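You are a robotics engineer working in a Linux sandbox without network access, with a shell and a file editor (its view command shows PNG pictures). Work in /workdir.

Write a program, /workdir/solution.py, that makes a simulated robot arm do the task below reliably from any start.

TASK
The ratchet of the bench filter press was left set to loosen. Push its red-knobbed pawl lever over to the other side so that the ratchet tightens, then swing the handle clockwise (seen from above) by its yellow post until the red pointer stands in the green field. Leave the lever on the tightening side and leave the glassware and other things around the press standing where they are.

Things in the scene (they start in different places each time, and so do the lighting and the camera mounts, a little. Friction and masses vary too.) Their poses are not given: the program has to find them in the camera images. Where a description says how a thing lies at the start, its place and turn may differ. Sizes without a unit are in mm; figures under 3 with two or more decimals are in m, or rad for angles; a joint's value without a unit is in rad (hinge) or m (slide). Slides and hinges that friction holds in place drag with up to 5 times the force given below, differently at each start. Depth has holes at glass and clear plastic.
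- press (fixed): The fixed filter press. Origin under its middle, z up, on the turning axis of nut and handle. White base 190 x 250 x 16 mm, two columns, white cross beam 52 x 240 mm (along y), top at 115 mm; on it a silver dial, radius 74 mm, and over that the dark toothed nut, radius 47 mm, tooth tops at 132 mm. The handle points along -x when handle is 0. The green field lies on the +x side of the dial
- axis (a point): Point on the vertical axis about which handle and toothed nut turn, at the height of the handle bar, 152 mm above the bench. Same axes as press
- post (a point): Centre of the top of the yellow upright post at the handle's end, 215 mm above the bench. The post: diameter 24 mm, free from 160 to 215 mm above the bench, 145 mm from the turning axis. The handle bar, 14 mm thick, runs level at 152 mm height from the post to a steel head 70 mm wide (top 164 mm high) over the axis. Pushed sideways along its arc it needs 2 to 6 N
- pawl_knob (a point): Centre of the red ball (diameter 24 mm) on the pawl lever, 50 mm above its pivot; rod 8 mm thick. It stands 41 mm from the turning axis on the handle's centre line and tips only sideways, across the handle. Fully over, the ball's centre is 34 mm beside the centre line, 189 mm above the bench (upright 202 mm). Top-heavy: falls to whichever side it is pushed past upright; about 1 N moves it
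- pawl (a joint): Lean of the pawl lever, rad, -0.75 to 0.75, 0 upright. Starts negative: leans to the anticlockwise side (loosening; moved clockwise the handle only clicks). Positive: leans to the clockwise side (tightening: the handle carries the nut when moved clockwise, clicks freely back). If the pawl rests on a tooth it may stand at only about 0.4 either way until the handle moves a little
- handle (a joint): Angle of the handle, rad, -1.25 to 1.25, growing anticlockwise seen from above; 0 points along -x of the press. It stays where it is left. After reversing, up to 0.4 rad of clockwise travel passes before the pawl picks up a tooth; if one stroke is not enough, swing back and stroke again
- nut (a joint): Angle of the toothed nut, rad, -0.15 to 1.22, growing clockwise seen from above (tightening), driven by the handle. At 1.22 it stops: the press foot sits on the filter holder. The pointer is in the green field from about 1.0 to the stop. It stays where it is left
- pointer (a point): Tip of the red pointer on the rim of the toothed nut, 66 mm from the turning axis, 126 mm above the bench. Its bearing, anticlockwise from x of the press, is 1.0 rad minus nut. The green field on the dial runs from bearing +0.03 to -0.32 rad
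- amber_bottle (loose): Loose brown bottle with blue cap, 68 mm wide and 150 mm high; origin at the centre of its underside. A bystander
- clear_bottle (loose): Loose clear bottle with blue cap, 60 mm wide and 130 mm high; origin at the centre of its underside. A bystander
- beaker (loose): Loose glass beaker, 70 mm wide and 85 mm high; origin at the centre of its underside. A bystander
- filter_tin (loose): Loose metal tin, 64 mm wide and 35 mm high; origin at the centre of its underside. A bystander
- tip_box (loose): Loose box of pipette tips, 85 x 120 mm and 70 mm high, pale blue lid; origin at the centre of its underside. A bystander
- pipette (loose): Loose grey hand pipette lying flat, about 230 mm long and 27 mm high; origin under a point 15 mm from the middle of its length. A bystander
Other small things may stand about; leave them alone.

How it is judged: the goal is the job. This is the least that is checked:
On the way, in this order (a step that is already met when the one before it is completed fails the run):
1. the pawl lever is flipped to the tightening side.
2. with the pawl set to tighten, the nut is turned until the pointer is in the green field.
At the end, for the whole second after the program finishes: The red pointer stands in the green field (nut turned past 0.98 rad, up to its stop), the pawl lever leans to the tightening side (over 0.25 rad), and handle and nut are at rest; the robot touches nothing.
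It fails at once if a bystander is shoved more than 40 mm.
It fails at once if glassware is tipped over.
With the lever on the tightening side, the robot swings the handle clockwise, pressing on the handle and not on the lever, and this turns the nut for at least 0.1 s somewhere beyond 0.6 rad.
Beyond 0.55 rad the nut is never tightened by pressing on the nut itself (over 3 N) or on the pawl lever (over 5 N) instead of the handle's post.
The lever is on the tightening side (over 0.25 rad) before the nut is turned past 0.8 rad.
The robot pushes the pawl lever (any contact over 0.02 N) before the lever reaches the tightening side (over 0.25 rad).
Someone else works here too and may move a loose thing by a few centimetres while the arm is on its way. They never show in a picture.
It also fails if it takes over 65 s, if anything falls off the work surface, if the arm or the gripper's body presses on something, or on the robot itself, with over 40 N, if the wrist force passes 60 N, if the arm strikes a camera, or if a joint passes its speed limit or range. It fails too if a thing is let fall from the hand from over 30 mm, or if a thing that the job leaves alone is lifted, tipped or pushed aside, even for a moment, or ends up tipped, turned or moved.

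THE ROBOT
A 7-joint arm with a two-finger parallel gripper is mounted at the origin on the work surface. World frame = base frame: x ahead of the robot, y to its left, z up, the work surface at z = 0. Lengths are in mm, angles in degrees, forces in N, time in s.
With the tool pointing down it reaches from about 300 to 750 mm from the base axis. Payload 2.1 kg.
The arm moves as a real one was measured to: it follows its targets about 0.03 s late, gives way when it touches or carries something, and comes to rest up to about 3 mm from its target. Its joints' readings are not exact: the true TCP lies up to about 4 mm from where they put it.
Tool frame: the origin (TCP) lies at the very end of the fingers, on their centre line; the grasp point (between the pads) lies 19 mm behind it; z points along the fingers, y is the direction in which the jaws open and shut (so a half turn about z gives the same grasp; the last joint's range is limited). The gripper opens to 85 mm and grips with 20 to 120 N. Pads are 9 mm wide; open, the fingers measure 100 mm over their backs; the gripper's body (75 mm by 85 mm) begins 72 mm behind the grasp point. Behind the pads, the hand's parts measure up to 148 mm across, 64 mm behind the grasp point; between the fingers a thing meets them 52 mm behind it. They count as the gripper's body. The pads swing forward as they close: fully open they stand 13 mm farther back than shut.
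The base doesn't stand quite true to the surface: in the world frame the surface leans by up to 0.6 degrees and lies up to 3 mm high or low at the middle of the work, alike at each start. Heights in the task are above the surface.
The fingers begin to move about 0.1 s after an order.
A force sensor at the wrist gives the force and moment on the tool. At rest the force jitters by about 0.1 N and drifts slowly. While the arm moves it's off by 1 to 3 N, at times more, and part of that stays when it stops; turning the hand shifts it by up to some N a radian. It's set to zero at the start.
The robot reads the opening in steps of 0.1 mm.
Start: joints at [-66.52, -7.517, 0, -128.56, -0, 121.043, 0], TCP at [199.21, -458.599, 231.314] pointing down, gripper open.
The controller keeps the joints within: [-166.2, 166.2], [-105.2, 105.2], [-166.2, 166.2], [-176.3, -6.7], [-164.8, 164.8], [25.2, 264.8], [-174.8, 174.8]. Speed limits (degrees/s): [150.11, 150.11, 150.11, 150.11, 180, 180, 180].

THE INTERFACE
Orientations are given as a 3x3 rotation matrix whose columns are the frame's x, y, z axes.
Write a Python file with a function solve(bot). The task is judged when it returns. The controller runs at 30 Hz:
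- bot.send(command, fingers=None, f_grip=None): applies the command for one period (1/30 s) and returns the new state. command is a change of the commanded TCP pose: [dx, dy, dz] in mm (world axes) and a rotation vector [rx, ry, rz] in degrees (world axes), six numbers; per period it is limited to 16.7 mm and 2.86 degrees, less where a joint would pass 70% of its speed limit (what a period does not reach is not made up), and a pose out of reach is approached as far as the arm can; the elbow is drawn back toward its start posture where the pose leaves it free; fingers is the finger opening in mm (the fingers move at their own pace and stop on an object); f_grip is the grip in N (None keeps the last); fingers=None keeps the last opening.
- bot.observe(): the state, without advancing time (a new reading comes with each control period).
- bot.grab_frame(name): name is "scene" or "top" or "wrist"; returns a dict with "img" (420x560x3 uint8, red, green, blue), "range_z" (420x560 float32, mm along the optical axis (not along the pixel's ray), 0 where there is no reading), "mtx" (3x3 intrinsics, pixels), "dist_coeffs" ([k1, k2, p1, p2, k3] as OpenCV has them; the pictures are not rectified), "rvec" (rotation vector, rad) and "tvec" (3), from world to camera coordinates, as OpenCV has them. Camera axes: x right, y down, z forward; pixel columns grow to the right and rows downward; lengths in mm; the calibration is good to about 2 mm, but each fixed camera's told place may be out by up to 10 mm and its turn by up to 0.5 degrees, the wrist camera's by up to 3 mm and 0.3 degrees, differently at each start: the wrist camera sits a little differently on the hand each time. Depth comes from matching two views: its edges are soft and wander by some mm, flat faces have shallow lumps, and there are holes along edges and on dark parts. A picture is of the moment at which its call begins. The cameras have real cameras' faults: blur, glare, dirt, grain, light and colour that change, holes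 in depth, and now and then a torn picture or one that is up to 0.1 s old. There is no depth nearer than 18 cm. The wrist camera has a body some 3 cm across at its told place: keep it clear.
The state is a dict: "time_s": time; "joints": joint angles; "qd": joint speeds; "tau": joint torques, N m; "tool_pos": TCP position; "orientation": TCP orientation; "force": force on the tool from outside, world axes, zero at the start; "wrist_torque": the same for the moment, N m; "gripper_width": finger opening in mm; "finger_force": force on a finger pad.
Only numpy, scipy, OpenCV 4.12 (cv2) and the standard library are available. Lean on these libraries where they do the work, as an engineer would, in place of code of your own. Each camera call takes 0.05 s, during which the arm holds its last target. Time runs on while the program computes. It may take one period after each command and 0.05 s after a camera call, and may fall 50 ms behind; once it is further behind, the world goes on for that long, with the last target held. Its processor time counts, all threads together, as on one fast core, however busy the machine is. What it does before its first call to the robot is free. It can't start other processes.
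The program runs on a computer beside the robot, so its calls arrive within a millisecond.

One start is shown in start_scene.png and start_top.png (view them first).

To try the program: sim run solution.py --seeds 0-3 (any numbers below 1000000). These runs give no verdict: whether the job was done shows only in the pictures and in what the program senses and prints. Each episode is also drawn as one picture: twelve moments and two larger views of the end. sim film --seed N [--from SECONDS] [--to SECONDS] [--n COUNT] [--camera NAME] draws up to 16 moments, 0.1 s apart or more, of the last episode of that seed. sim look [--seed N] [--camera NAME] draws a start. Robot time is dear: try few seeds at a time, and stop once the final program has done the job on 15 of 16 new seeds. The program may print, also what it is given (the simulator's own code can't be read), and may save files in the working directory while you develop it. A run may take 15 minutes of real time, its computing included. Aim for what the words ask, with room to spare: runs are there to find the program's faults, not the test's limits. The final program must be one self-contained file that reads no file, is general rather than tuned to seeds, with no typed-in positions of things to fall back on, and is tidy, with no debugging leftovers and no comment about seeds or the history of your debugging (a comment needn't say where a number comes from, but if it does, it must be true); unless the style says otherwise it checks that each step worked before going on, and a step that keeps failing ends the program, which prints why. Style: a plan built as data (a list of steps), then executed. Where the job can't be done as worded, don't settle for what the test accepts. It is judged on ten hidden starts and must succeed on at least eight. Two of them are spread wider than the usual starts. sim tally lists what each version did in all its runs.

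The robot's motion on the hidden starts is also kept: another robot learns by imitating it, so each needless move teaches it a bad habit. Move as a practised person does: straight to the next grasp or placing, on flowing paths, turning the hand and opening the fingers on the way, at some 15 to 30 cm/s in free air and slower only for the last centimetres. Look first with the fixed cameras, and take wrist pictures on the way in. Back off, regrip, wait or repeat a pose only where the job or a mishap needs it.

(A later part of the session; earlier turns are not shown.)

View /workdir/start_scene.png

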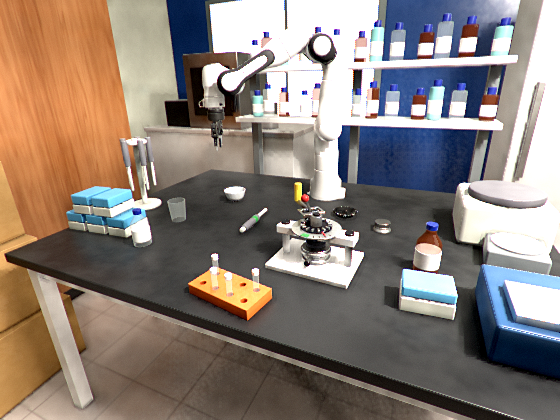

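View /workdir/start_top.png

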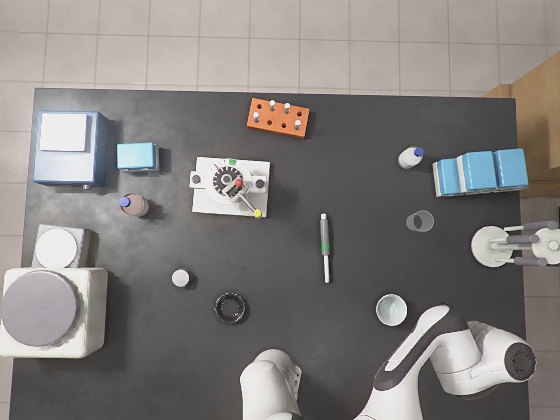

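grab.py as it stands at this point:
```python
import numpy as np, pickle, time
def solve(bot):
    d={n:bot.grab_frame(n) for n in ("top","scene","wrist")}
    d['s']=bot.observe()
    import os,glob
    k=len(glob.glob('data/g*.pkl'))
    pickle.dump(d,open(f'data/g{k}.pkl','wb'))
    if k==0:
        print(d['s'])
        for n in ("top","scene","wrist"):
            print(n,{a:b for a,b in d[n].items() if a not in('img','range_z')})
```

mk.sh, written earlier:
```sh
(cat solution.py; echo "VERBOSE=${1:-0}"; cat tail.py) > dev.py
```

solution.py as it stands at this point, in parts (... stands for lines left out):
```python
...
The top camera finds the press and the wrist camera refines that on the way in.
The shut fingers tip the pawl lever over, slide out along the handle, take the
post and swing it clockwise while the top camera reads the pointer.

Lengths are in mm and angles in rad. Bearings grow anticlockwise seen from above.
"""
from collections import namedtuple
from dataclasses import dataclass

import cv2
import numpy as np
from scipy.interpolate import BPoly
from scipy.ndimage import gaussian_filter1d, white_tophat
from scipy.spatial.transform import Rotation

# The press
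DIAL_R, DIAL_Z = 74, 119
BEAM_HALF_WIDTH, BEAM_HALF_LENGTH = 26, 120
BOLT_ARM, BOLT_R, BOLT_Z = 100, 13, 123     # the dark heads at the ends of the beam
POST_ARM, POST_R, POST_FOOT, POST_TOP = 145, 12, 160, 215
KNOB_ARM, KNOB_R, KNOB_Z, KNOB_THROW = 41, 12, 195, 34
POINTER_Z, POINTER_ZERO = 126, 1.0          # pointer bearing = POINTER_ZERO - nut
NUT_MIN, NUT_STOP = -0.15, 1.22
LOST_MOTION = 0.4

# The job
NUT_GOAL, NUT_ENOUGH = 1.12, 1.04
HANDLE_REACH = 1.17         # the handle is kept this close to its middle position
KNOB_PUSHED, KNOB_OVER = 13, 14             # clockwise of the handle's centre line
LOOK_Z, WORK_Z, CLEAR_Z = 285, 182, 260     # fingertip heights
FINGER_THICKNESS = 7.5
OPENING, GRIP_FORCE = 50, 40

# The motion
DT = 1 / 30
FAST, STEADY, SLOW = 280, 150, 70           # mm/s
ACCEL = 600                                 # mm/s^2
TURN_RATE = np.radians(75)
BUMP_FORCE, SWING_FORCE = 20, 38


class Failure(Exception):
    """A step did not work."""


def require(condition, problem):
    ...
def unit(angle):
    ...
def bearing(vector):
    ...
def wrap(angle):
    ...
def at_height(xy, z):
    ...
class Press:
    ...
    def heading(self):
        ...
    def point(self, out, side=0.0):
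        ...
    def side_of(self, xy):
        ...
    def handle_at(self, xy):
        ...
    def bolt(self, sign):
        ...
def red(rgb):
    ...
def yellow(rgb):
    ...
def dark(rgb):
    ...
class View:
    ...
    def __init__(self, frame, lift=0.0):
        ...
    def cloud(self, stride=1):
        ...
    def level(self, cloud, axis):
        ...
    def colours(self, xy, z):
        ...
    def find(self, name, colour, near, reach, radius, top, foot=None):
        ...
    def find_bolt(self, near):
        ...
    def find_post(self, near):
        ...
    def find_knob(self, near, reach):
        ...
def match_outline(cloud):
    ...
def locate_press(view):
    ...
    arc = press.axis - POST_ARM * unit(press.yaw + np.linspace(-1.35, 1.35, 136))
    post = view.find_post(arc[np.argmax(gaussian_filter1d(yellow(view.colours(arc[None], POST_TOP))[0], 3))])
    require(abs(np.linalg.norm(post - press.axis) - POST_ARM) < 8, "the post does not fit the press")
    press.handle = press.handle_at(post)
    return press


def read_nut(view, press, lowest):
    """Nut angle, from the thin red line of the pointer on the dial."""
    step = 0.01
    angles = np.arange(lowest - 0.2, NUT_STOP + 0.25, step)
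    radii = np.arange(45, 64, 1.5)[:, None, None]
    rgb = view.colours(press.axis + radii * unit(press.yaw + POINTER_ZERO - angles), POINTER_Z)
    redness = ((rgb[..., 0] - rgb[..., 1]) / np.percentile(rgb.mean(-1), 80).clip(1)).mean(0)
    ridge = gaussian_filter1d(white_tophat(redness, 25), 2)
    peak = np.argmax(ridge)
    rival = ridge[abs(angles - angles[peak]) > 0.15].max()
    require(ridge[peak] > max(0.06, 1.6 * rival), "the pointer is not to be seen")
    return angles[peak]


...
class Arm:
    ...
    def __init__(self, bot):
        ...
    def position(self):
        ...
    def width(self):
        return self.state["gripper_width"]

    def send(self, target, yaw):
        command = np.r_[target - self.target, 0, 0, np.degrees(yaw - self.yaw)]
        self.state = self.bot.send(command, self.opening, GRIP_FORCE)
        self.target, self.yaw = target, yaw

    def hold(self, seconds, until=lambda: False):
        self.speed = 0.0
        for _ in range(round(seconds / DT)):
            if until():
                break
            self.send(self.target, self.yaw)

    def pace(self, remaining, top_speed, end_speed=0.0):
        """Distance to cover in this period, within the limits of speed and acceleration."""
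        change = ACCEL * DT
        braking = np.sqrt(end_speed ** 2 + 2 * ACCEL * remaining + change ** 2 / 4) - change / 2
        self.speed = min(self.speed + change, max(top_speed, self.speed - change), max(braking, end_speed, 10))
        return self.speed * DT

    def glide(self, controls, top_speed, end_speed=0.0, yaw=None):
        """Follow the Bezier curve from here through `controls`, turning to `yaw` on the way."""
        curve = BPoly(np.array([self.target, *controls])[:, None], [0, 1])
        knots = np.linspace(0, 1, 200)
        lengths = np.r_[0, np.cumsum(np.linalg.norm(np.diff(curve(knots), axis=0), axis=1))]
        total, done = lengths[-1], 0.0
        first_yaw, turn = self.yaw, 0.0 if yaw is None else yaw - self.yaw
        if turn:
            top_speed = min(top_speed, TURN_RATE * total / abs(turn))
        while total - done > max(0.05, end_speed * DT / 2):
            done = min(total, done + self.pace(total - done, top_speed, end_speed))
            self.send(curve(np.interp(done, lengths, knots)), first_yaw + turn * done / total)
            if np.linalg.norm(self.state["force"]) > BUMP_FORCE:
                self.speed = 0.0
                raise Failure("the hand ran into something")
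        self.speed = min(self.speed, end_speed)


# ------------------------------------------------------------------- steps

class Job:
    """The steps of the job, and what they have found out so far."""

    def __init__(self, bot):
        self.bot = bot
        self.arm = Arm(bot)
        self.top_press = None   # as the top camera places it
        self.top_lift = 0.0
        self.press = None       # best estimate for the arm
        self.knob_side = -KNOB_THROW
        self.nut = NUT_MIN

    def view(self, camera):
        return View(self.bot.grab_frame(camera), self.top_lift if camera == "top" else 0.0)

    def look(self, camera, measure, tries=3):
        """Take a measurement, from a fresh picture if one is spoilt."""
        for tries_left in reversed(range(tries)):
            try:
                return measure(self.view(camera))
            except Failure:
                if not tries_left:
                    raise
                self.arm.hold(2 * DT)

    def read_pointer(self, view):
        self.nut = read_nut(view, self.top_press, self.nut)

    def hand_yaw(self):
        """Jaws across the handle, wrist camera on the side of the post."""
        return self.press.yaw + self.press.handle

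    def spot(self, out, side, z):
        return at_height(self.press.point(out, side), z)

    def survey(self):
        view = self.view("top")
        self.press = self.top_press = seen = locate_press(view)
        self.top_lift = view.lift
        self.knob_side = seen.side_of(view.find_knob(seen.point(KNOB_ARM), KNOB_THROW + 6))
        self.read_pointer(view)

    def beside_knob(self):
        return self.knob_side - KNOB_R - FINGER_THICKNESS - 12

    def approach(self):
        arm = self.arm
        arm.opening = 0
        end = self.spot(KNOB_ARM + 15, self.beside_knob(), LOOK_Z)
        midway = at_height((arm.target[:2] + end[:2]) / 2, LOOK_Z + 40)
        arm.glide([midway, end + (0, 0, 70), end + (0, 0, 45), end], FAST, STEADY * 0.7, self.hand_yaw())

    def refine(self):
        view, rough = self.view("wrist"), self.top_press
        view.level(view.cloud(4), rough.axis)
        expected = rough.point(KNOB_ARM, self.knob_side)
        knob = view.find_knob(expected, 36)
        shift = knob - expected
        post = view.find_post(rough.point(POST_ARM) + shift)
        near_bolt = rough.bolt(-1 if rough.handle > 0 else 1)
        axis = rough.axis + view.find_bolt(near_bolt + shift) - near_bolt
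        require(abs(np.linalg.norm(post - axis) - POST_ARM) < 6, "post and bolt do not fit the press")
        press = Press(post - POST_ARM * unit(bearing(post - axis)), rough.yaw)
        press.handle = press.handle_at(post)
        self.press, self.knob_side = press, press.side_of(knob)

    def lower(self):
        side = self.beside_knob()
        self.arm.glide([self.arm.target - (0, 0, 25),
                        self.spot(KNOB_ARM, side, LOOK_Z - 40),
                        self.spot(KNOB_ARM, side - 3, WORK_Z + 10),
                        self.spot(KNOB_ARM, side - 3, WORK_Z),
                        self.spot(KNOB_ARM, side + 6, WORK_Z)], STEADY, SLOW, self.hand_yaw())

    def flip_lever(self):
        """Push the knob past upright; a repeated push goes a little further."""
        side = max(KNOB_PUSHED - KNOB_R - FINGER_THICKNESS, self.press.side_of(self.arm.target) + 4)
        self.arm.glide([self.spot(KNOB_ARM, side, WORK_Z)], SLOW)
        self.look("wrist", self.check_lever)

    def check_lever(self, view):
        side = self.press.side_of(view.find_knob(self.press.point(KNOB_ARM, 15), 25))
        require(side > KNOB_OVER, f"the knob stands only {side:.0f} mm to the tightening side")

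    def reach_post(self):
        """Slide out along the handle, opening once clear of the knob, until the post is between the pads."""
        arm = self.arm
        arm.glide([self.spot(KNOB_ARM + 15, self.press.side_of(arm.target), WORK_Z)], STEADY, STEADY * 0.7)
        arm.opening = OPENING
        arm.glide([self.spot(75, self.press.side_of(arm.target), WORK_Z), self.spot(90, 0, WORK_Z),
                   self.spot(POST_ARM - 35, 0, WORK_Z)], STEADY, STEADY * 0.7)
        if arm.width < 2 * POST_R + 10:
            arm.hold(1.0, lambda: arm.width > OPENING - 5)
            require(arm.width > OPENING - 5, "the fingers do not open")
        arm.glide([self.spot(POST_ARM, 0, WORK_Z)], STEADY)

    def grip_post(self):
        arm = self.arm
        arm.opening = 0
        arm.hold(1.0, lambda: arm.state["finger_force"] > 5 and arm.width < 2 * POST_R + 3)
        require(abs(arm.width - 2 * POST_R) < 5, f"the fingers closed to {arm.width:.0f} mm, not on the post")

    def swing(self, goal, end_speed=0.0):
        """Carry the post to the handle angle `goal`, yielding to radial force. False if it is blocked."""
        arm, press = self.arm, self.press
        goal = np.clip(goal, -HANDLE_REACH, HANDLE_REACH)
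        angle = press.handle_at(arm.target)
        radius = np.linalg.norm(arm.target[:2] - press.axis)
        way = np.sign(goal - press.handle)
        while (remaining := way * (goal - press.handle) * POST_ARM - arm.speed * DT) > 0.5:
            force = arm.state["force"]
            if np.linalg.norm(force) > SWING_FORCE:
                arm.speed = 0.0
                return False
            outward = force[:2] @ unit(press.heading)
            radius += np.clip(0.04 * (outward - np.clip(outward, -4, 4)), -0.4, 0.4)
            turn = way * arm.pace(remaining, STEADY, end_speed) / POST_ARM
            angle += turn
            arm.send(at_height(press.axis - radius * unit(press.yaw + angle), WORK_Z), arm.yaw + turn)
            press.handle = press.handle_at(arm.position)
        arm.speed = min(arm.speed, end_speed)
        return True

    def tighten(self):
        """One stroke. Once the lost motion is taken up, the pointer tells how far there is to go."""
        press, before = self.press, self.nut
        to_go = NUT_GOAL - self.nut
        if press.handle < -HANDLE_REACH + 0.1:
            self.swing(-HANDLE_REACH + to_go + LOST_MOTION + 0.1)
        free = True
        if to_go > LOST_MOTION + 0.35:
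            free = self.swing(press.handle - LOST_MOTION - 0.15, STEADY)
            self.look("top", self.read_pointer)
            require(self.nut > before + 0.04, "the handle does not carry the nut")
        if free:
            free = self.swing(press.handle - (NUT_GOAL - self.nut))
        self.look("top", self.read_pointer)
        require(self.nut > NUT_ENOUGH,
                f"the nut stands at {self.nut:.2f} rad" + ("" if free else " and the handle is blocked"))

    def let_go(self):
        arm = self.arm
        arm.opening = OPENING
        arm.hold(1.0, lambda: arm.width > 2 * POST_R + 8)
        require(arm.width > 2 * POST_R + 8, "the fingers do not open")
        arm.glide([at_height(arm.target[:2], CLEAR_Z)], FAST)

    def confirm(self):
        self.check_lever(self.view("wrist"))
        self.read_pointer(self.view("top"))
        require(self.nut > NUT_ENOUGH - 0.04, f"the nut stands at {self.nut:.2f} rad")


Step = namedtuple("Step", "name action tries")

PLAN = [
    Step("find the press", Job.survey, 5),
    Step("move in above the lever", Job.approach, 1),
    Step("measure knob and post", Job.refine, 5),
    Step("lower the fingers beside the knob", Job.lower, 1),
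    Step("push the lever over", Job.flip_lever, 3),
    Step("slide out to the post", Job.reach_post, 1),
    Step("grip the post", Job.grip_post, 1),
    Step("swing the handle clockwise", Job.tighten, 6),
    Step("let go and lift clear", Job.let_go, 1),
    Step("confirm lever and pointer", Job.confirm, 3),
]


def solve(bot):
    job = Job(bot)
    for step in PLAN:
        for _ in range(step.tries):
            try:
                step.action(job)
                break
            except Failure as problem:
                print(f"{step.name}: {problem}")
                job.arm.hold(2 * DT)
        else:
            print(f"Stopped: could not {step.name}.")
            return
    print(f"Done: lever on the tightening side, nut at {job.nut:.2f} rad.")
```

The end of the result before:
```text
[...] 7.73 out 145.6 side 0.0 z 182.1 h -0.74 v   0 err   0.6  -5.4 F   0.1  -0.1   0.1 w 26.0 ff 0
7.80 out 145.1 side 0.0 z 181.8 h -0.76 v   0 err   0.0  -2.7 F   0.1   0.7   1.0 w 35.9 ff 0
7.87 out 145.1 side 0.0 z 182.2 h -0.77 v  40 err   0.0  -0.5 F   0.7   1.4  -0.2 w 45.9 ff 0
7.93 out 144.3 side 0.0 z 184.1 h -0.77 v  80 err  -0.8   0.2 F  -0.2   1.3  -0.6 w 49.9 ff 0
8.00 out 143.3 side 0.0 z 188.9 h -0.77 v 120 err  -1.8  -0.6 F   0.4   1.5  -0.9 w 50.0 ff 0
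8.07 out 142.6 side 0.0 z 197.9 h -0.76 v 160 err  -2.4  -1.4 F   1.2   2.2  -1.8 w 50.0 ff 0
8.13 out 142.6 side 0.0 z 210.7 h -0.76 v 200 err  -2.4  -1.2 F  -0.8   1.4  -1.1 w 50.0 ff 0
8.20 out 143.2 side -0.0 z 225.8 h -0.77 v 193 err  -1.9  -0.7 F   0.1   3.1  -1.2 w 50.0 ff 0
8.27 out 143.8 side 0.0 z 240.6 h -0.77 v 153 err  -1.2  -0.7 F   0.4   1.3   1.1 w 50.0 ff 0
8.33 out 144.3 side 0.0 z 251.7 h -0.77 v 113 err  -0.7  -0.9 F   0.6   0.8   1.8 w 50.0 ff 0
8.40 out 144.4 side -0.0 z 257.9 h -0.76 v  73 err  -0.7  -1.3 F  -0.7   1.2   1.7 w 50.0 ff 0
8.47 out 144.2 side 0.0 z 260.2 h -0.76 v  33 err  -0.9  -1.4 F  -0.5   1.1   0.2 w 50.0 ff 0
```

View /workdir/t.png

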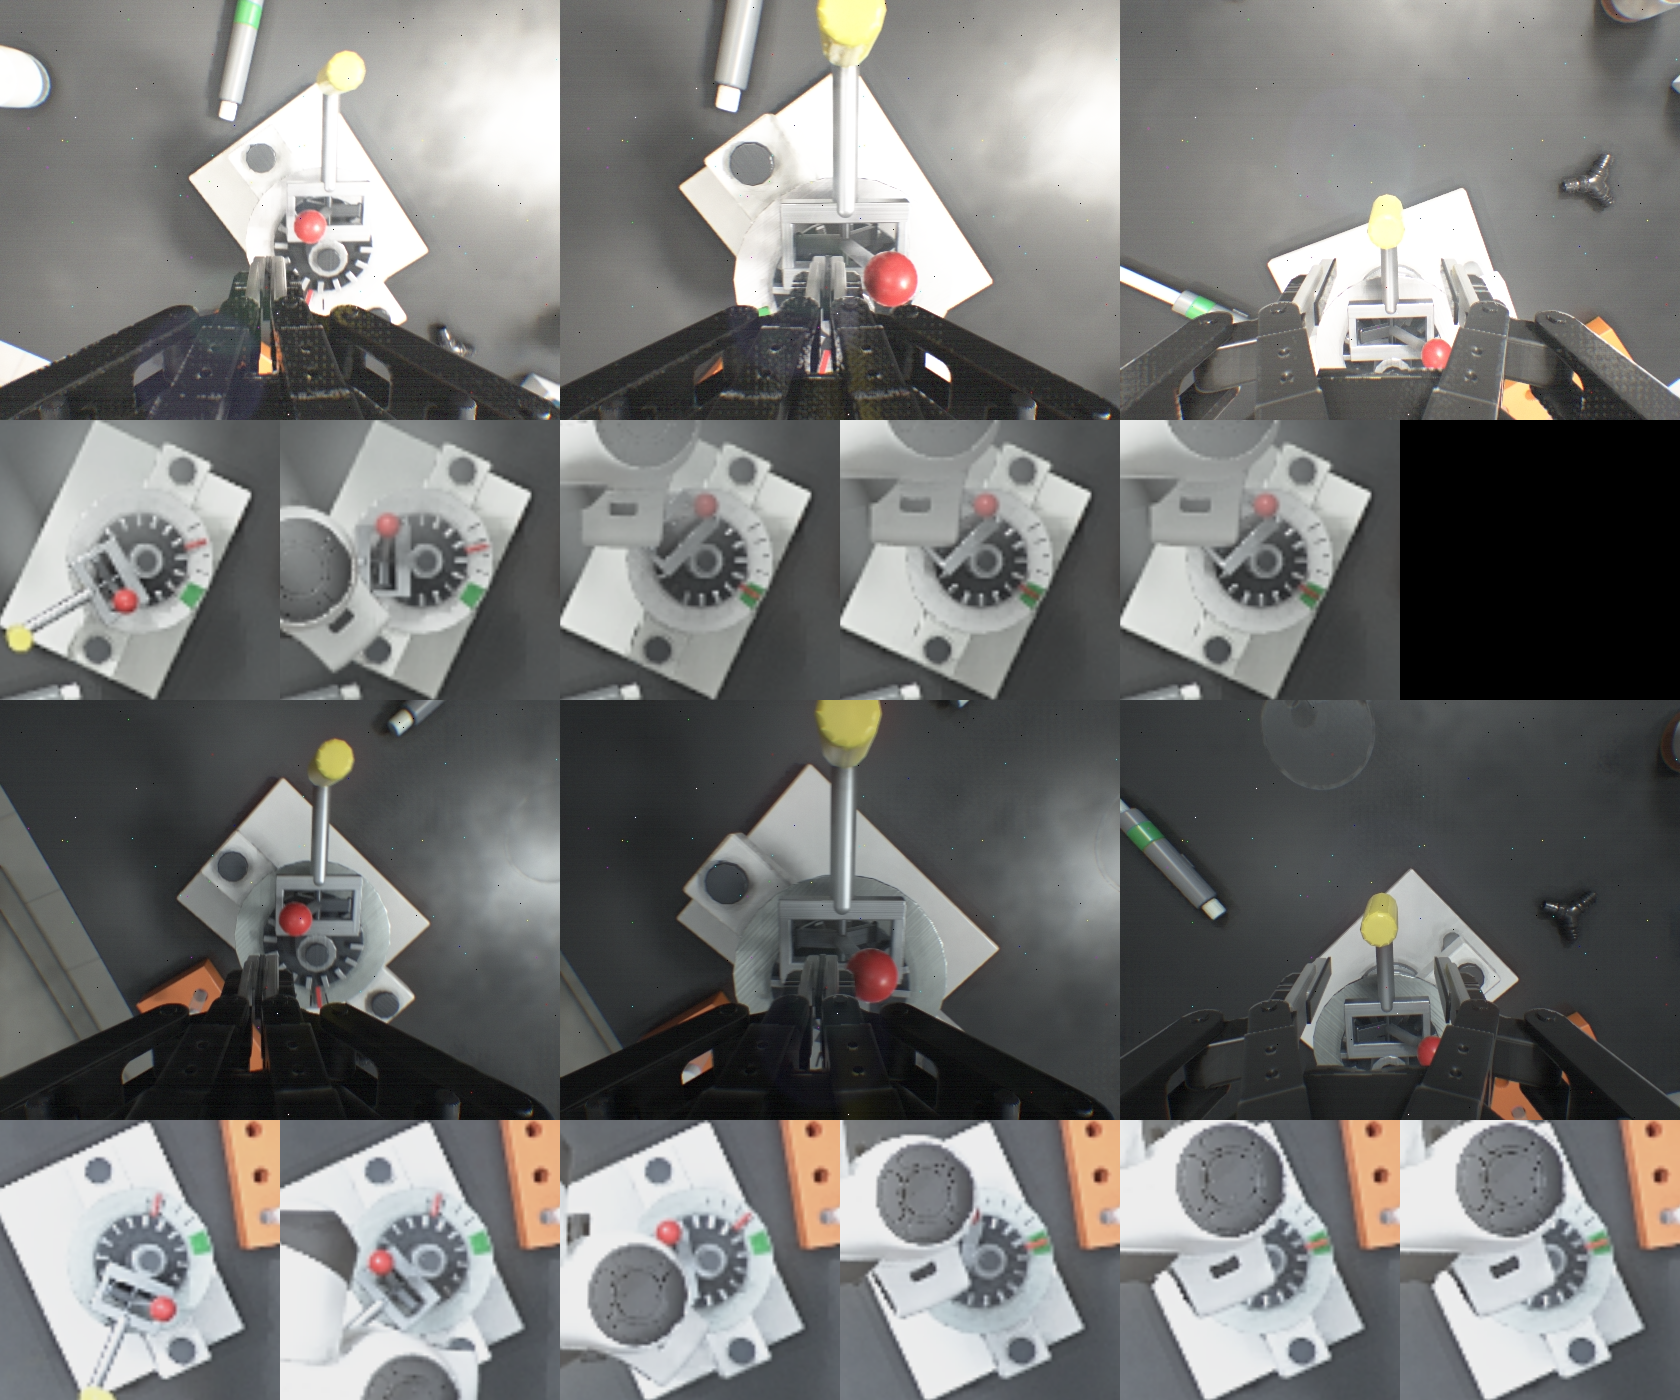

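```bash
cd /workdir; cat > grab.py <<'E'
import numpy as np, pickle
def solve(bot):
    F=[bot.grab_frame('top') for i in range(70)]
    pickle.dump(F,open('data/burst.pkl','wb'))
E
sim run grab.py --seeds 6; cat > b.py <<'E'
from solution import *
import pickle
F=pickle.load(open('data/burst.pkl','rb'))
I=np.array([cv2.blur(f['img'].mean(-1),(3,3)) for f in F]);M=np.median(I,0)
e=np.array([np.abs(i-M).mean(1).max() for i in I]);print(e.round(1))
k=np.argmax(e);cv2.imwrite('t.png',np.hstack([F[k]['img'][...,::-1],np.dstack([np.abs(I[k]-M)*5]*3).clip(0,255).astype(np.uint8)]))
R=[]
for f in F:
    try:
        v=View(f);p=locate_press(v);R.append([*p.axis,p.yaw,p.handle,v.lift,read_nut(v,p,-.15)])
    except Failure as x: print(x)
np.set_printoptions(precision=3,suppress=True);R=np.array(R);print(R.min(0),R.max(0),R.std(0),sep='\n')
E
python3 b.py
```

View /workdir/t.png

```text
seed 6: stopped at 3.50 s: the program stopped with an error, or used up its computing time (3.5 s)
  peaks (forces smoothed over 0.04 s; joint_speed as a share of its limit): {'wrist_N': 0.04, 'joint_speed': 0.0}
  printed:
    Traceback (most recent call last):
      File "/workdir/grab.py", line 4, in solve
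        pickle.dump(F,open('data/burst.pkl','wb'))
        ~~~~~~~~~~~^^^^^^^^^^^^^^^^^^^^^^^^^^^^^^^
    OSError: [Errno 27] File too large
1 run
Traceback (most recent call last):
  File "/workdir/b.py", line 3, in <module>
    F=pickle.load(open('data/burst.pkl','rb'))
_pickle.UnpicklingError: pickle data was truncated
```

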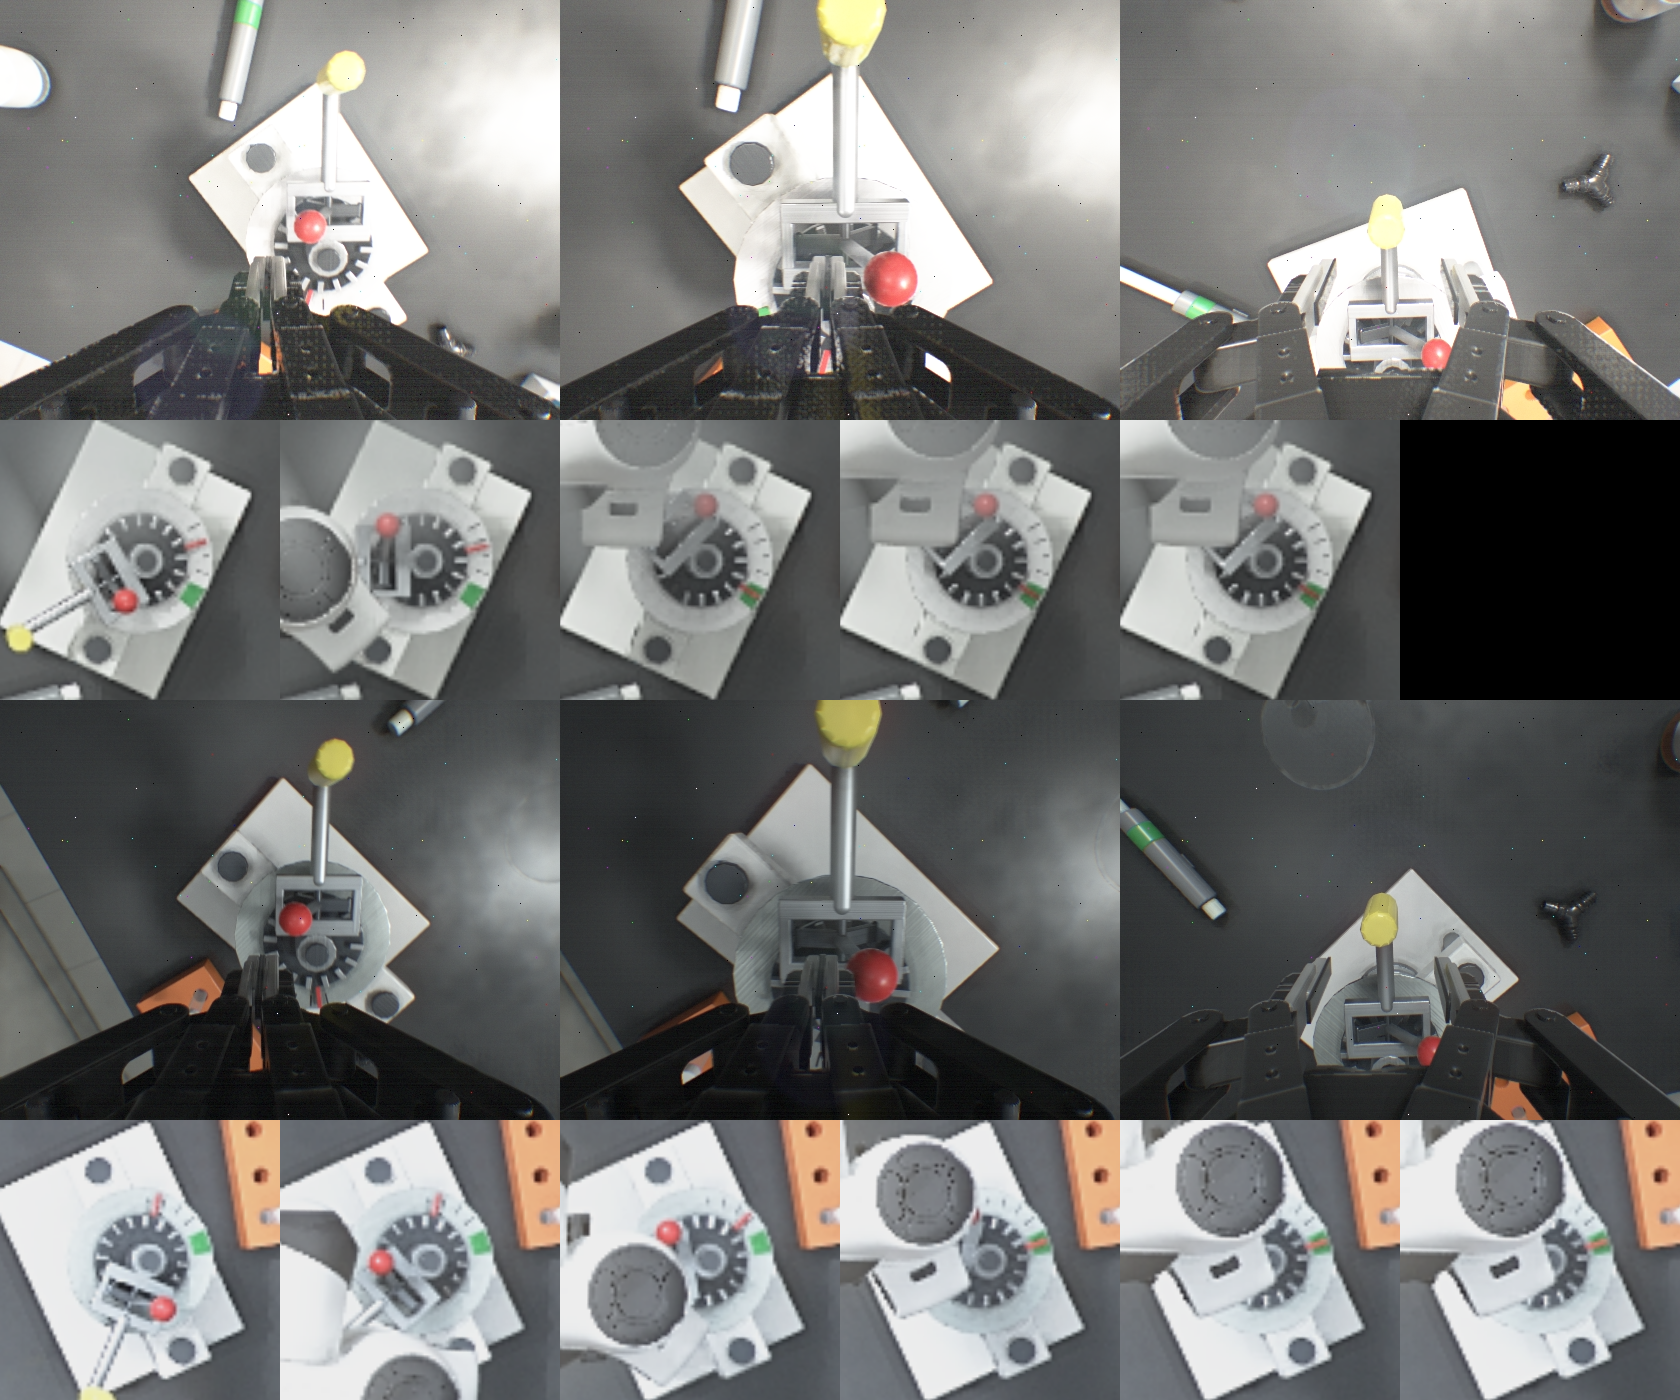

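```bash
cd /workdir; rm data/burst.pkl; mkdir -p burst; cat > grab.py <<'E'
import numpy as np, pickle
def solve(bot):
    for i in range(70): pickle.dump(bot.grab_frame('top'),open(f'burst/{i}.pkl','wb'))
E
sim run grab.py --seeds 6; sed -i "s#^F=.*#F=[pickle.load(open(f'burst/{i}.pkl','rb')) for i in range(70)]#" b.py; python3 b.py
```

View /workdir/t.png

```text
seed 6: ran (4.8 s)
  peaks (forces smoothed over 0.04 s; joint_speed as a share of its limit): {'wrist_N': 0.04, 'joint_speed': 0.0}
1 run
[ 8.3  7.8  6.5  5.6  7.4  7.3  8.2  9.3 10.6  9.   9.  10.6  8.3  6.3
 10.   8.8 10.7  7.8  7.4 11.8  6.9  7.7  9.2  6.7  7.6  6.4  8.6  7.4
  7.   7.8 10.1  8.   7.   6.7  6.5  7.2  9.7  6.4 11.4  9.3  8.6  8.2
  7.8 11.6  8.7  7.  11.   6.7 12.5  7.1  8.   7.9  6.9  9.5  8.9  7.9
  8.3  6.4  7.6  8.9  7.3  7.9  6.5  8.2  6.6  7.3  8.5  6.4  9.5  7.2]
[516.5    53.      0.341   1.037  -0.87    0.18 ]
[516.5    53.      0.341   1.052   0.62    0.2  ]
[0.    0.    0.    0.003 0.308 0.002]
```

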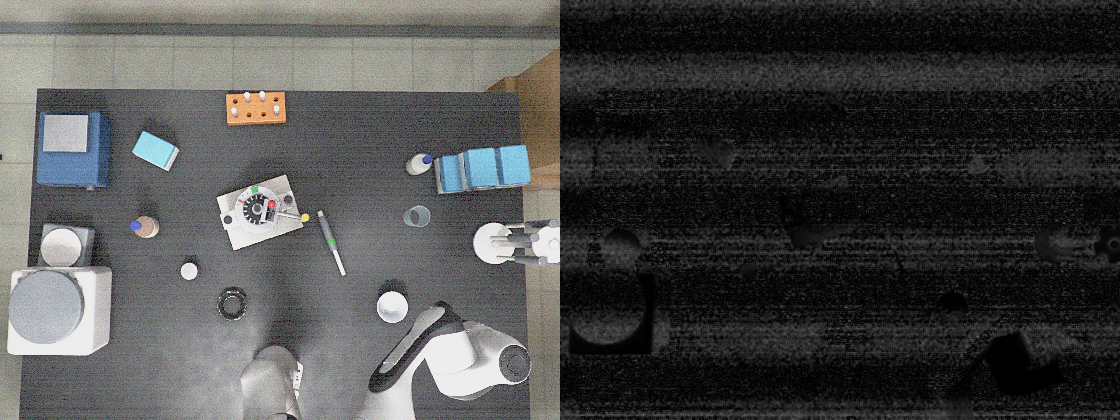

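```bash
cd /workdir; rm -r burst; cat > ed.py <<'E'
s=open('solution.py').read()
def rep(a,b):
    global s
    assert s.count(a)==1,a
    s=s.replace(a,b)
rep('''KNOB_ARM, KNOB_R, KNOB_Z, KNOB_THROW = 41, 12, 195, 34
''','''KNOB_ARM, KNOB_R, KNOB_Z, KNOB_THROW = 41, 12, 195, 34
LEVER_LENGTH, PIVOT_Z = 50, 152
''')
rep('LOST_MOTION = 0.4\n','LOST_MOTION = 0.52                          # most the hand swings before the nut follows\n')
rep('''LOOK_Z, WORK_Z, CLEAR_Z = 285, 182, 260     # fingertip heights
FINGER_THICKNESS = 7.5
OPENING, GRIP_FORCE = 50, 40
''','''LOOK_Z, GRIP_Z, CLEAR_Z = 285, 185, 270     # fingertip heights
TOUCH = KNOB_R + 7.5                        # knob centre to the middle of the shut fingers
TIP_BELOW_KNOB = 9
OPENING, RELEASE_OPENING, GRIP_FORCE = 50, 70, 40
''')
rep('ACCEL = 600 ','ACCEL = 500 ')
rep('BUMP_FORCE, SWING_FORCE = 20, 38','BUMP_FORCE, SWING_FORCE = 20, 35')
rep('''def read_nut(view, press, lowest):
    """Nut angle, from the thin red line of the pointer on the dial."""
    step = 0.01
    angles = np.arange(lowest - 0.2, NUT_STOP + 0.25, step)
''','''def read_nut(view, press, expected):
    """Nut angle, from the thin red line of the pointer on the dial."""
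    angles = np.arange(expected - 0.4, NUT_STOP + 0.25, 0.01)
''')
a=s.index('        total, done = lengths[-1], 0.0');b=s.index('            if np.linalg.norm(self.state["force"]) > BUMP')
s=s[:a]+'''        total, done = lengths[-1], 0.0
        if total < 0.5:
            return
        # The turn dies away over the last stretch, so that the hand arrives steady.
        turning = cumulative_trapezoid(np.minimum((total - lengths) / 120, 1) ** 2, lengths, initial=0)
        turn = 0.0 if yaw is None else yaw - self.yaw
        yaws = self.yaw + turn * turning / turning[-1]
        if turn:
            top_speed = min(top_speed, TURN_RATE * turning[-1] / abs(turn))
        while total - done > max(0.05, end_speed * DT):
            done = min(total, done + self.pace(total - done, top_speed, end_speed))
            self.send(curve(np.interp(done, lengths, knots)), np.interp(done, lengths, yaws))
'''+s[b:]
rep('''                raise Failure("the hand ran into something")
        self.speed = min(self.speed, end_speed)''','''                raise Failure("the hand ran into something")
        if not end_speed:
            self.speed = 0.0''')
rep('from scipy.interpolate','from scipy.integrate import cumulative_trapezoid\nfrom scipy.interpolate')
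s=s[:s.index('class Job:')]+'''class Job:
    """The steps of the job, and what they have found out so far."""

    def __init__(self, bot):
        self.bot = bot
        self.arm = Arm(bot)
        self.top_press, self.top_lift = None, 0.0   # as the top camera sees the press
        self.press, self.lift = None, 0.0           # best estimate for the arm
        self.knob_side = -KNOB_THROW
        self.nut = NUT_MIN                          # as last read, or the least it can be
        self.slack = LOST_MOTION                    # lost motion that may still be ahead

    def view(self, camera):
        return View(self.bot.grab_frame(camera), self.top_lift if camera == "top" else self.lift)

    def spot(self, out, side, z):
        return at_height(self.press.point(out, side), z + self.lift)

    def tip_height(self, knob_side):
        """The fingertips follow the knob's arc, so that it neither rubs up their backs nor slips under."""
        return PIVOT_Z + np.sqrt(LEVER_LENGTH ** 2 - min(abs(knob_side), KNOB_THROW) ** 2) - TIP_BELOW_KNOB

    def hand_yaw(self):
        """Jaws across the handle, wrist camera on the side of the post."""
        return self.press.yaw + self.press.handle

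    def read_pointer(self):
        """Update the nut angle from the top camera. False if the pointer is hidden from it."""
        for _ in range(2):
            with suppress(Failure):
                self.nut = read_nut(self.view("top"), self.top_press, self.nut)
                return True
        return False

    def check_lever(self):
        knob = self.view("wrist").find_knob(self.press.point(KNOB_ARM), KNOB_THROW + 6)
        side = self.press.side_of(knob)
        require(side > KNOB_OVER, f"the knob stands only {side:.0f} mm to the tightening side")

    def survey(self):
        view = self.view("top")
        self.press = self.top_press = seen = locate_press(view)
        self.top_lift = view.lift
        self.knob_side = seen.side_of(view.find_knob(seen.point(KNOB_ARM), KNOB_THROW + 6))
        self.read_pointer()

    def approach(self):
        arm = self.arm
        arm.opening = 0
        end = self.spot(KNOB_ARM + 15, self.knob_side - TOUCH - 15, LOOK_Z)
        midway = at_height((arm.target[:2] + end[:2]) / 2, LOOK_Z + 40)
        arm.glide([midway, end + (0, 0, 70), end + (0, 0, 45), end], FAST, 110, self.hand_yaw())

    def refine(self):
        view, rough = self.view("wrist"), self.top_press
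        view.level(view.cloud(4), rough.axis)
        expected = rough.point(KNOB_ARM, self.knob_side)
        knob = view.find_knob(expected, 36)
        shift = knob - expected
        post = view.find_post(rough.point(POST_ARM) + shift)
        near_bolt = rough.bolt(-1 if rough.handle > 0 else 1)
        axis = rough.axis + view.find_bolt(near_bolt + shift) - near_bolt
        require(abs(np.linalg.norm(post - axis) - POST_ARM) < 6, "post and bolt do not fit the press")
        press = Press(post - POST_ARM * unit(bearing(post - axis)), rough.yaw)
        press.handle = press.handle_at(post)
        self.press, self.knob_side = press, press.side_of(knob)
        self.lift = np.clip(view.lift, -4, 4)

    def lower(self):
        side, z = self.knob_side - TOUCH, self.tip_height(self.knob_side)
        self.arm.glide([self.arm.target - (0, 0, 25),
                        self.spot(KNOB_ARM, side - 15, LOOK_Z - 40),
                        self.spot(KNOB_ARM, side - 20, z + 15),
                        self.spot(KNOB_ARM, side - 20, z),
                        self.spot(KNOB_ARM, side - 3, z)], 120, SLOW, self.hand_yaw())

    def flip_lever(self):
        """Push the knob past upright; a repeated push goes a little further."""
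        start = self.press.side_of(self.arm.target)
        end, z = max(KNOB_PUSHED - TOUCH, start + 3), self.tip_height(0)
        self.arm.glide([self.spot(KNOB_ARM, (start + end) / 2, z), self.spot(KNOB_ARM, end, z)], SLOW)
        self.arm.hold(2 * DT)
        self.check_lever()

    def reach_post(self):
        """Slide out along the handle, opening once clear of the knob, until the post is between the pads."""
        arm = self.arm
        arm.glide([arm.target + at_height(20 * unit(self.press.heading), 0)], STEADY, STEADY)
        arm.opening = OPENING
        arm.glide([self.spot(POST_ARM - 55, 0, GRIP_Z), self.spot(POST_ARM - 30, 0, GRIP_Z)], STEADY, STEADY)
        self.await_opening()
        arm.glide([self.spot(POST_ARM, 0, GRIP_Z)], STEADY)

    def await_opening(self):
        arm = self.arm
        require(arm.hold(1.0, until=lambda: arm.width > 2 * POST_R + 8), "the fingers do not open")

    def grip_post(self):
        arm = self.arm
        arm.opening = 0
        arm.hold(1.0, until=lambda: arm.state["finger_force"] > GRIP_FORCE / 2)
        require(abs(arm.width - 2 * POST_R) < 6, f"the fingers closed to {arm.width:.0f} mm, not on the post")

    def swing(self, goal, end_speed=0.0):
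        """Carry the post to the handle angle `goal`, yielding to radial force. False if it is blocked."""
        arm, press = self.arm, self.press
        if abs(goal) > HANDLE_REACH:
            goal, end_speed = np.sign(goal) * HANDLE_REACH, 0.0
        angle = press.handle_at(arm.target)
        radius = np.linalg.norm(arm.target[:2] - press.axis)
        way = np.sign(goal - press.handle)
        while (remaining := way * (goal - press.handle) * POST_ARM - arm.speed * DT) > 0.5:
            force = arm.state["force"]
            if np.linalg.norm(force) > SWING_FORCE and way * force[:2] @ unit(press.heading + np.pi / 2) < 0:
                arm.speed = 0.0
                return False
            require(arm.width > POST_R, "the post has slipped from the fingers")
            outward = force[:2] @ unit(press.heading)
            radius += np.clip(0.04 * (outward - np.clip(outward, -4, 4)), -0.4, 0.4)
            turn = way * arm.pace(remaining, STEADY, end_speed) / POST_ARM
            angle += turn
            arm.send(at_height(press.axis - radius * unit(press.yaw + angle), arm.target[2]), arm.yaw + turn)
            press.handle = press.handle_at(arm.position)
        if not end_speed:
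            arm.speed = 0.0
        return True

    def tighten(self):
        """One stroke, after swinging back if the handle has no room left.

        The pointer is read in passing once the lost motion is taken up, and tells how far there is to go.
        """
        press = self.press
        handle_end = -HANDLE_REACH + 0.05
        if press.handle < handle_end:
            self.swing(press.handle + NUT_GOAL - self.nut + LOST_MOTION)
            self.slack = LOST_MOTION
        while self.nut < NUT_ENOUGH:
            require(press.handle >= handle_end, f"the stroke ends with the nut at {self.nut:.2f} rad")
            start, before = press.handle, self.nut
            to_go = NUT_GOAL - before
            leg = min(to_go, self.slack + 0.2) if self.slack else to_go
            free = self.swing(start - leg, min(STEADY, np.sqrt(2 * ACCEL * POST_ARM * (to_go - leg))))
            travel = start - press.handle
            self.nut = least = min(before + max(travel - self.slack, 0), NUT_STOP)
            self.slack = max(self.slack - travel, 0)
            if not self.read_pointer():
                if not free:
                    return      # presumably on the nut's stop, which the last step checks
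                continue
            if self.nut > before + 0.1:
                self.slack = 0
            require(free or self.nut >= NUT_ENOUGH, f"the handle is blocked with the nut at {self.nut:.2f} rad")
            require(self.nut > least - 0.2, "the handle does not carry the nut")

    def let_go(self):
        """Take the load off the post while the fingers open, then rise."""
        arm = self.arm
        arm.opening = RELEASE_OPENING
        arm.speed = 0.0
        arm.send(arm.target + np.clip(arm.position - arm.target, -11, 11) * (1, 1, 0), arm.yaw)
        self.await_opening()
        arm.glide([at_height(arm.target[:2], CLEAR_Z)], FAST)

    def confirm_pointer(self):
        """Where the arm hides the pointer from the top camera, the wrist camera goes to look."""
        if not self.read_pointer():
            self.arm.glide([self.spot(KNOB_ARM - 10, 0, CLEAR_Z)], FAST)
            self.arm.hold(4 * DT)
            self.nut = read_nut(self.view("wrist"), self.press, NUT_ENOUGH)
        require(self.nut > NUT_ENOUGH - 0.03, f"the nut stands at {self.nut:.2f} rad")


Step = namedtuple("Step", "name action tries")

PLAN = [
    Step("find the press", Job.survey, 5),
    Step("move in above the lever", Job.approach, 1),
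    Step("measure knob and post", Job.refine, 5),
    Step("lower the fingers beside the knob", Job.lower, 1),
    Step("push the lever over", Job.flip_lever, 4),
    Step("slide out to the post", Job.reach_post, 1),
    Step("grip the post", Job.grip_post, 1),
    Step("swing the handle clockwise", Job.tighten, 4),
    Step("let go and lift clear", Job.let_go, 1),
    Step("confirm the lever's side", Job.check_lever, 3),
    Step("confirm the pointer's place", Job.confirm_pointer, 3),
]


def solve(bot):
    job = Job(bot)
    for step in PLAN:
        for _ in range(step.tries):
            try:
                step.action(job)
                break
            except Failure as problem:
                print(f"{step.name}: {problem}")
                job.arm.hold(2 * DT)
        else:
            print(f"Stopped: could not {step.name}.")
            return
    print(f"Done: lever on the tightening side, nut at {job.nut:.2f} rad.")
'''
rep('''    def hold(self, seconds, until=lambda: False):
        self.speed = 0.0
        for _ in range(round(seconds / DT)):
            if until():
                break
            self.send(self.target, self.yaw)
''','''    def hold(self, seconds, until=lambda: False):
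        """Stand still until the condition is met, for `seconds` at most. True if it is met."""
        for _ in range(round(seconds / DT)):
            if until():
                break
            self.speed = 0.0
            self.send(self.target, self.yaw)
        return until()
''')
rep('from dataclasses','from contextlib import suppress\nfrom dataclasses')
open('solution.py','w').write(s)
E
python3 ed.py; sh mk.sh 1; sim run dev.py --seeds 1-4
```

```text
seed 1: ran (10.75 s)
  peaks (forces smoothed over 0.04 s; joint_speed as a share of its limit): {'wrist_N': 7.57, 'joint_speed': 0.46}
  printed:
    Done: lever on the tightening side, nut at 1.11 rad.
    r674_21
    find the press         0.00-0.10 ax [674.  21.] yaw 0.43 h 0.75 nut 0.15 knob -23 w 85.4 Fmax 0.0
    move in above the leve 0.10-2.90 ax [674.  21.] yaw 0.43 h 0.75 nut 0.15 knob -23 w 0.0 Fmax 5.2
    measure knob and post  2.90-2.95 ax [686.   4.] yaw 0.43 h 0.75 nut 0.15 knob -22 w 0.0 Fmax 0.0
    lower the fingers besi 2.95-3.85 ax [686.   4.] yaw 0.43 h 0.75 nut 0.15 knob -22 w 0.0 Fmax 4.0
    push the lever over    3.85-4.60 ax [686.   4.] yaw 0.43 h 0.75 nut 0.15 knob -22 w 0.0 Fmax 4.7
    slide out to the post  4.60-5.57 ax [686.   4.] yaw 0.43 h 0.75 nut 0.15 knob -22 w 50.0 Fmax 4.3
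    grip the post          5.57-5.87 ax [686.   4.] yaw 0.43 h 0.75 nut 0.15 knob -22 w 22.3 Fmax 7.5
    swing the handle clock 5.87-7.70 ax [686.   4.] yaw 0.43 h -0.70 nut 1.11 knob -22 w 22.3 Fmax 9.8
    let go and lift clear  7.70-8.70 ax [686.   4.] yaw 0.43 h -0.70 nut 1.11 knob -22 w 70.0 Fmax 5.0
    confirm the lever's si 8.70-8.75 ax [686.   4.] yaw 0.43 h -0.70 nut 1.11 knob -22 w 70.0 Fmax 0.0
    confirm the pointer's  8.75-8.80 ax [686.   4.] yaw 0.43 h -0.70 nut 1.11 knob -22 w 70.0 Fmax 0.0
seed 2: ran (9.98 s)
  peaks (forces smoothed over 0.04 s; joint_speed as a share of its limit): {'wrist_N': 6.64, 'joint_speed': 0.47}
  printed:
    Done: lever on the tightening side, nut at 1.12 rad.
    r656_-76
    find the press         0.00-0.10 ax [656. -76.] yaw -0.33 h 0.87 nut 0.22 knob -20 w 85.4 Fmax 0.0
    move in above the leve 0.10-2.50 ax [656. -76.] yaw -0.33 h 0.87 nut 0.22 knob -20 w 0.0 Fmax 3.5
    measure knob and post  2.50-2.55 ax [651. -81.] yaw -0.33 h 0.87 nut 0.22 knob -18 w 0.0 Fmax 0.0
    lower the fingers besi 2.55-3.45 ax [651. -81.] yaw -0.33 h 0.87 nut 0.22 knob -18 w 0.0 Fmax 2.3
    push the lever over    3.45-4.13 ax [651. -81.] yaw -0.33 h 0.87 nut 0.22 knob -18 w 0.0 Fmax 2.3
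    slide out to the post  4.13-5.10 ax [651. -81.] yaw -0.33 h 0.87 nut 0.22 knob -18 w 50.0 Fmax 3.0
    grip the post          5.10-5.40 ax [651. -81.] yaw -0.33 h 0.87 nut 0.22 knob -18 w 22.4 Fmax 7.2
    swing the handle clock 5.40-6.93 ax [651. -81.] yaw -0.33 h -0.31 nut 1.11 knob -18 w 22.4 Fmax 7.4
    let go and lift clear  6.93-7.93 ax [651. -81.] yaw -0.33 h -0.31 nut 1.11 knob -18 w 70.0 Fmax 3.6
    confirm the lever's si 7.93-7.98 ax [651. -81.] yaw -0.33 h -0.31 nut 1.11 knob -18 w 70.0 Fmax 0.0
    confirm the pointer's  7.98-8.03 ax [651. -81.] yaw -0.33 h -0.31 nut 1.12 knob -18 w 70.0 Fmax 0.0
seed 3: ran (10.35 s)
  peaks (forces smoothed over 0.04 s; joint_speed as a share of its limit): {'wrist_N': 7.42, 'joint_speed': 0.47}
  printed:
    Done: lever on the tightening side, nut at 1.12 rad.
    r625_-11
    find the press         0.00-0.10 ax [626. -11.] yaw 0.40 h 0.65 nut 0.14 knob -21 w 85.4 Fmax 0.0
    move in above the leve 0.10-2.67 ax [626. -11.] yaw 0.40 h 0.65 nut 0.14 knob -21 w 0.0 Fmax 3.9
    measure knob and post  2.67-2.72 ax [626.  -8.] yaw 0.40 h 0.64 nut 0.14 knob -19 w 0.0 Fmax 0.0
    lower the fingers besi 2.72-3.62 ax [626.  -8.] yaw 0.40 h 0.64 nut 0.14 knob -19 w 0.0 Fmax 2.8
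    push the lever over    3.62-4.30 ax [626.  -8.] yaw 0.40 h 0.64 nut 0.14 knob -19 w 0.0 Fmax 2.1
    slide out to the post  4.30-5.27 ax [626.  -8.] yaw 0.40 h 0.64 nut 0.14 knob -19 w 50.0 Fmax 2.4
    grip the post          5.27-5.57 ax [626.  -8.] yaw 0.40 h 0.64 nut 0.14 knob -19 w 22.3 Fmax 7.3
    swing the handle clock 5.57-7.30 ax [626.  -8.] yaw 0.40 h -0.72 nut 1.11 knob -19 w 22.3 Fmax 8.4
    let go and lift clear  7.30-8.30 ax [626.  -8.] yaw 0.40 h -0.72 nut 1.11 knob -19 w 70.0 Fmax 4.5
    confirm the lever's si 8.30-8.35 ax [626.  -8.] yaw 0.40 h -0.72 nut 1.11 knob -19 w 70.0 Fmax 0.0
    confirm the pointer's  8.35-8.40 ax [626.  -8.] yaw 0.40 h -0.72 nut 1.12 knob -19 w 70.0 Fmax 0.0
seed 4: ran (10.12 s)
  peaks (forces smoothed over 0.04 s; joint_speed as a share of its limit): {'wrist_N': 8.72, 'joint_speed': 0.46}
  printed:
    Done: lever on the tightening side, nut at 1.13 rad.
    r615_-77
    find the press         0.00-0.10 ax [615. -78.] yaw -0.65 h 0.88 nut 0.12 knob -29 w 85.4 Fmax 0.0
    move in above the leve 0.10-2.33 ax [615. -78.] yaw -0.65 h 0.88 nut 0.12 knob -29 w 0.0 Fmax 3.9
    measure knob and post  2.33-2.38 ax [623. -83.] yaw -0.65 h 0.88 nut 0.12 knob -30 w 0.0 Fmax 0.0
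    lower the fingers besi 2.38-3.35 ax [623. -83.] yaw -0.65 h 0.88 nut 0.12 knob -30 w 0.0 Fmax 3.3
    push the lever over    3.35-4.23 ax [623. -83.] yaw -0.65 h 0.88 nut 0.12 knob -30 w 0.0 Fmax 3.5
    slide out to the post  4.23-5.20 ax [623. -83.] yaw -0.65 h 0.88 nut 0.12 knob -30 w 50.0 Fmax 3.2
    grip the post          5.20-5.50 ax [623. -83.] yaw -0.65 h 0.88 nut 0.12 knob -30 w 22.5 Fmax 7.4
    swing the handle clock 5.50-7.07 ax [623. -83.] yaw -0.65 h -0.34 nut 1.12 knob -30 w 22.5 Fmax 8.7
    let go and lift clear  7.07-8.07 ax [623. -83.] yaw -0.65 h -0.34 nut 1.12 knob -30 w 70.0 Fmax 3.4
    confirm the lever's si 8.07-8.12 ax [623. -83.] yaw -0.65 h -0.34 nut 1.12 knob -30 w 70.0 Fmax 0.0
    confirm the pointer's  8.12-8.17 ax [623. -83.] yaw -0.65 h -0.34 nut 1.13 knob -30 w 70.0 Fmax 0.0
seed 1 drawn, picture: /workdir/pics/film_18_1.png
seed 2 drawn, picture: /workdir/pics/film_18_2.png
seed 3 drawn, picture: /workdir/pics/film_18_3.png
seed 4 drawn, picture: /workdir/pics/film_18_4.png
4 run
```

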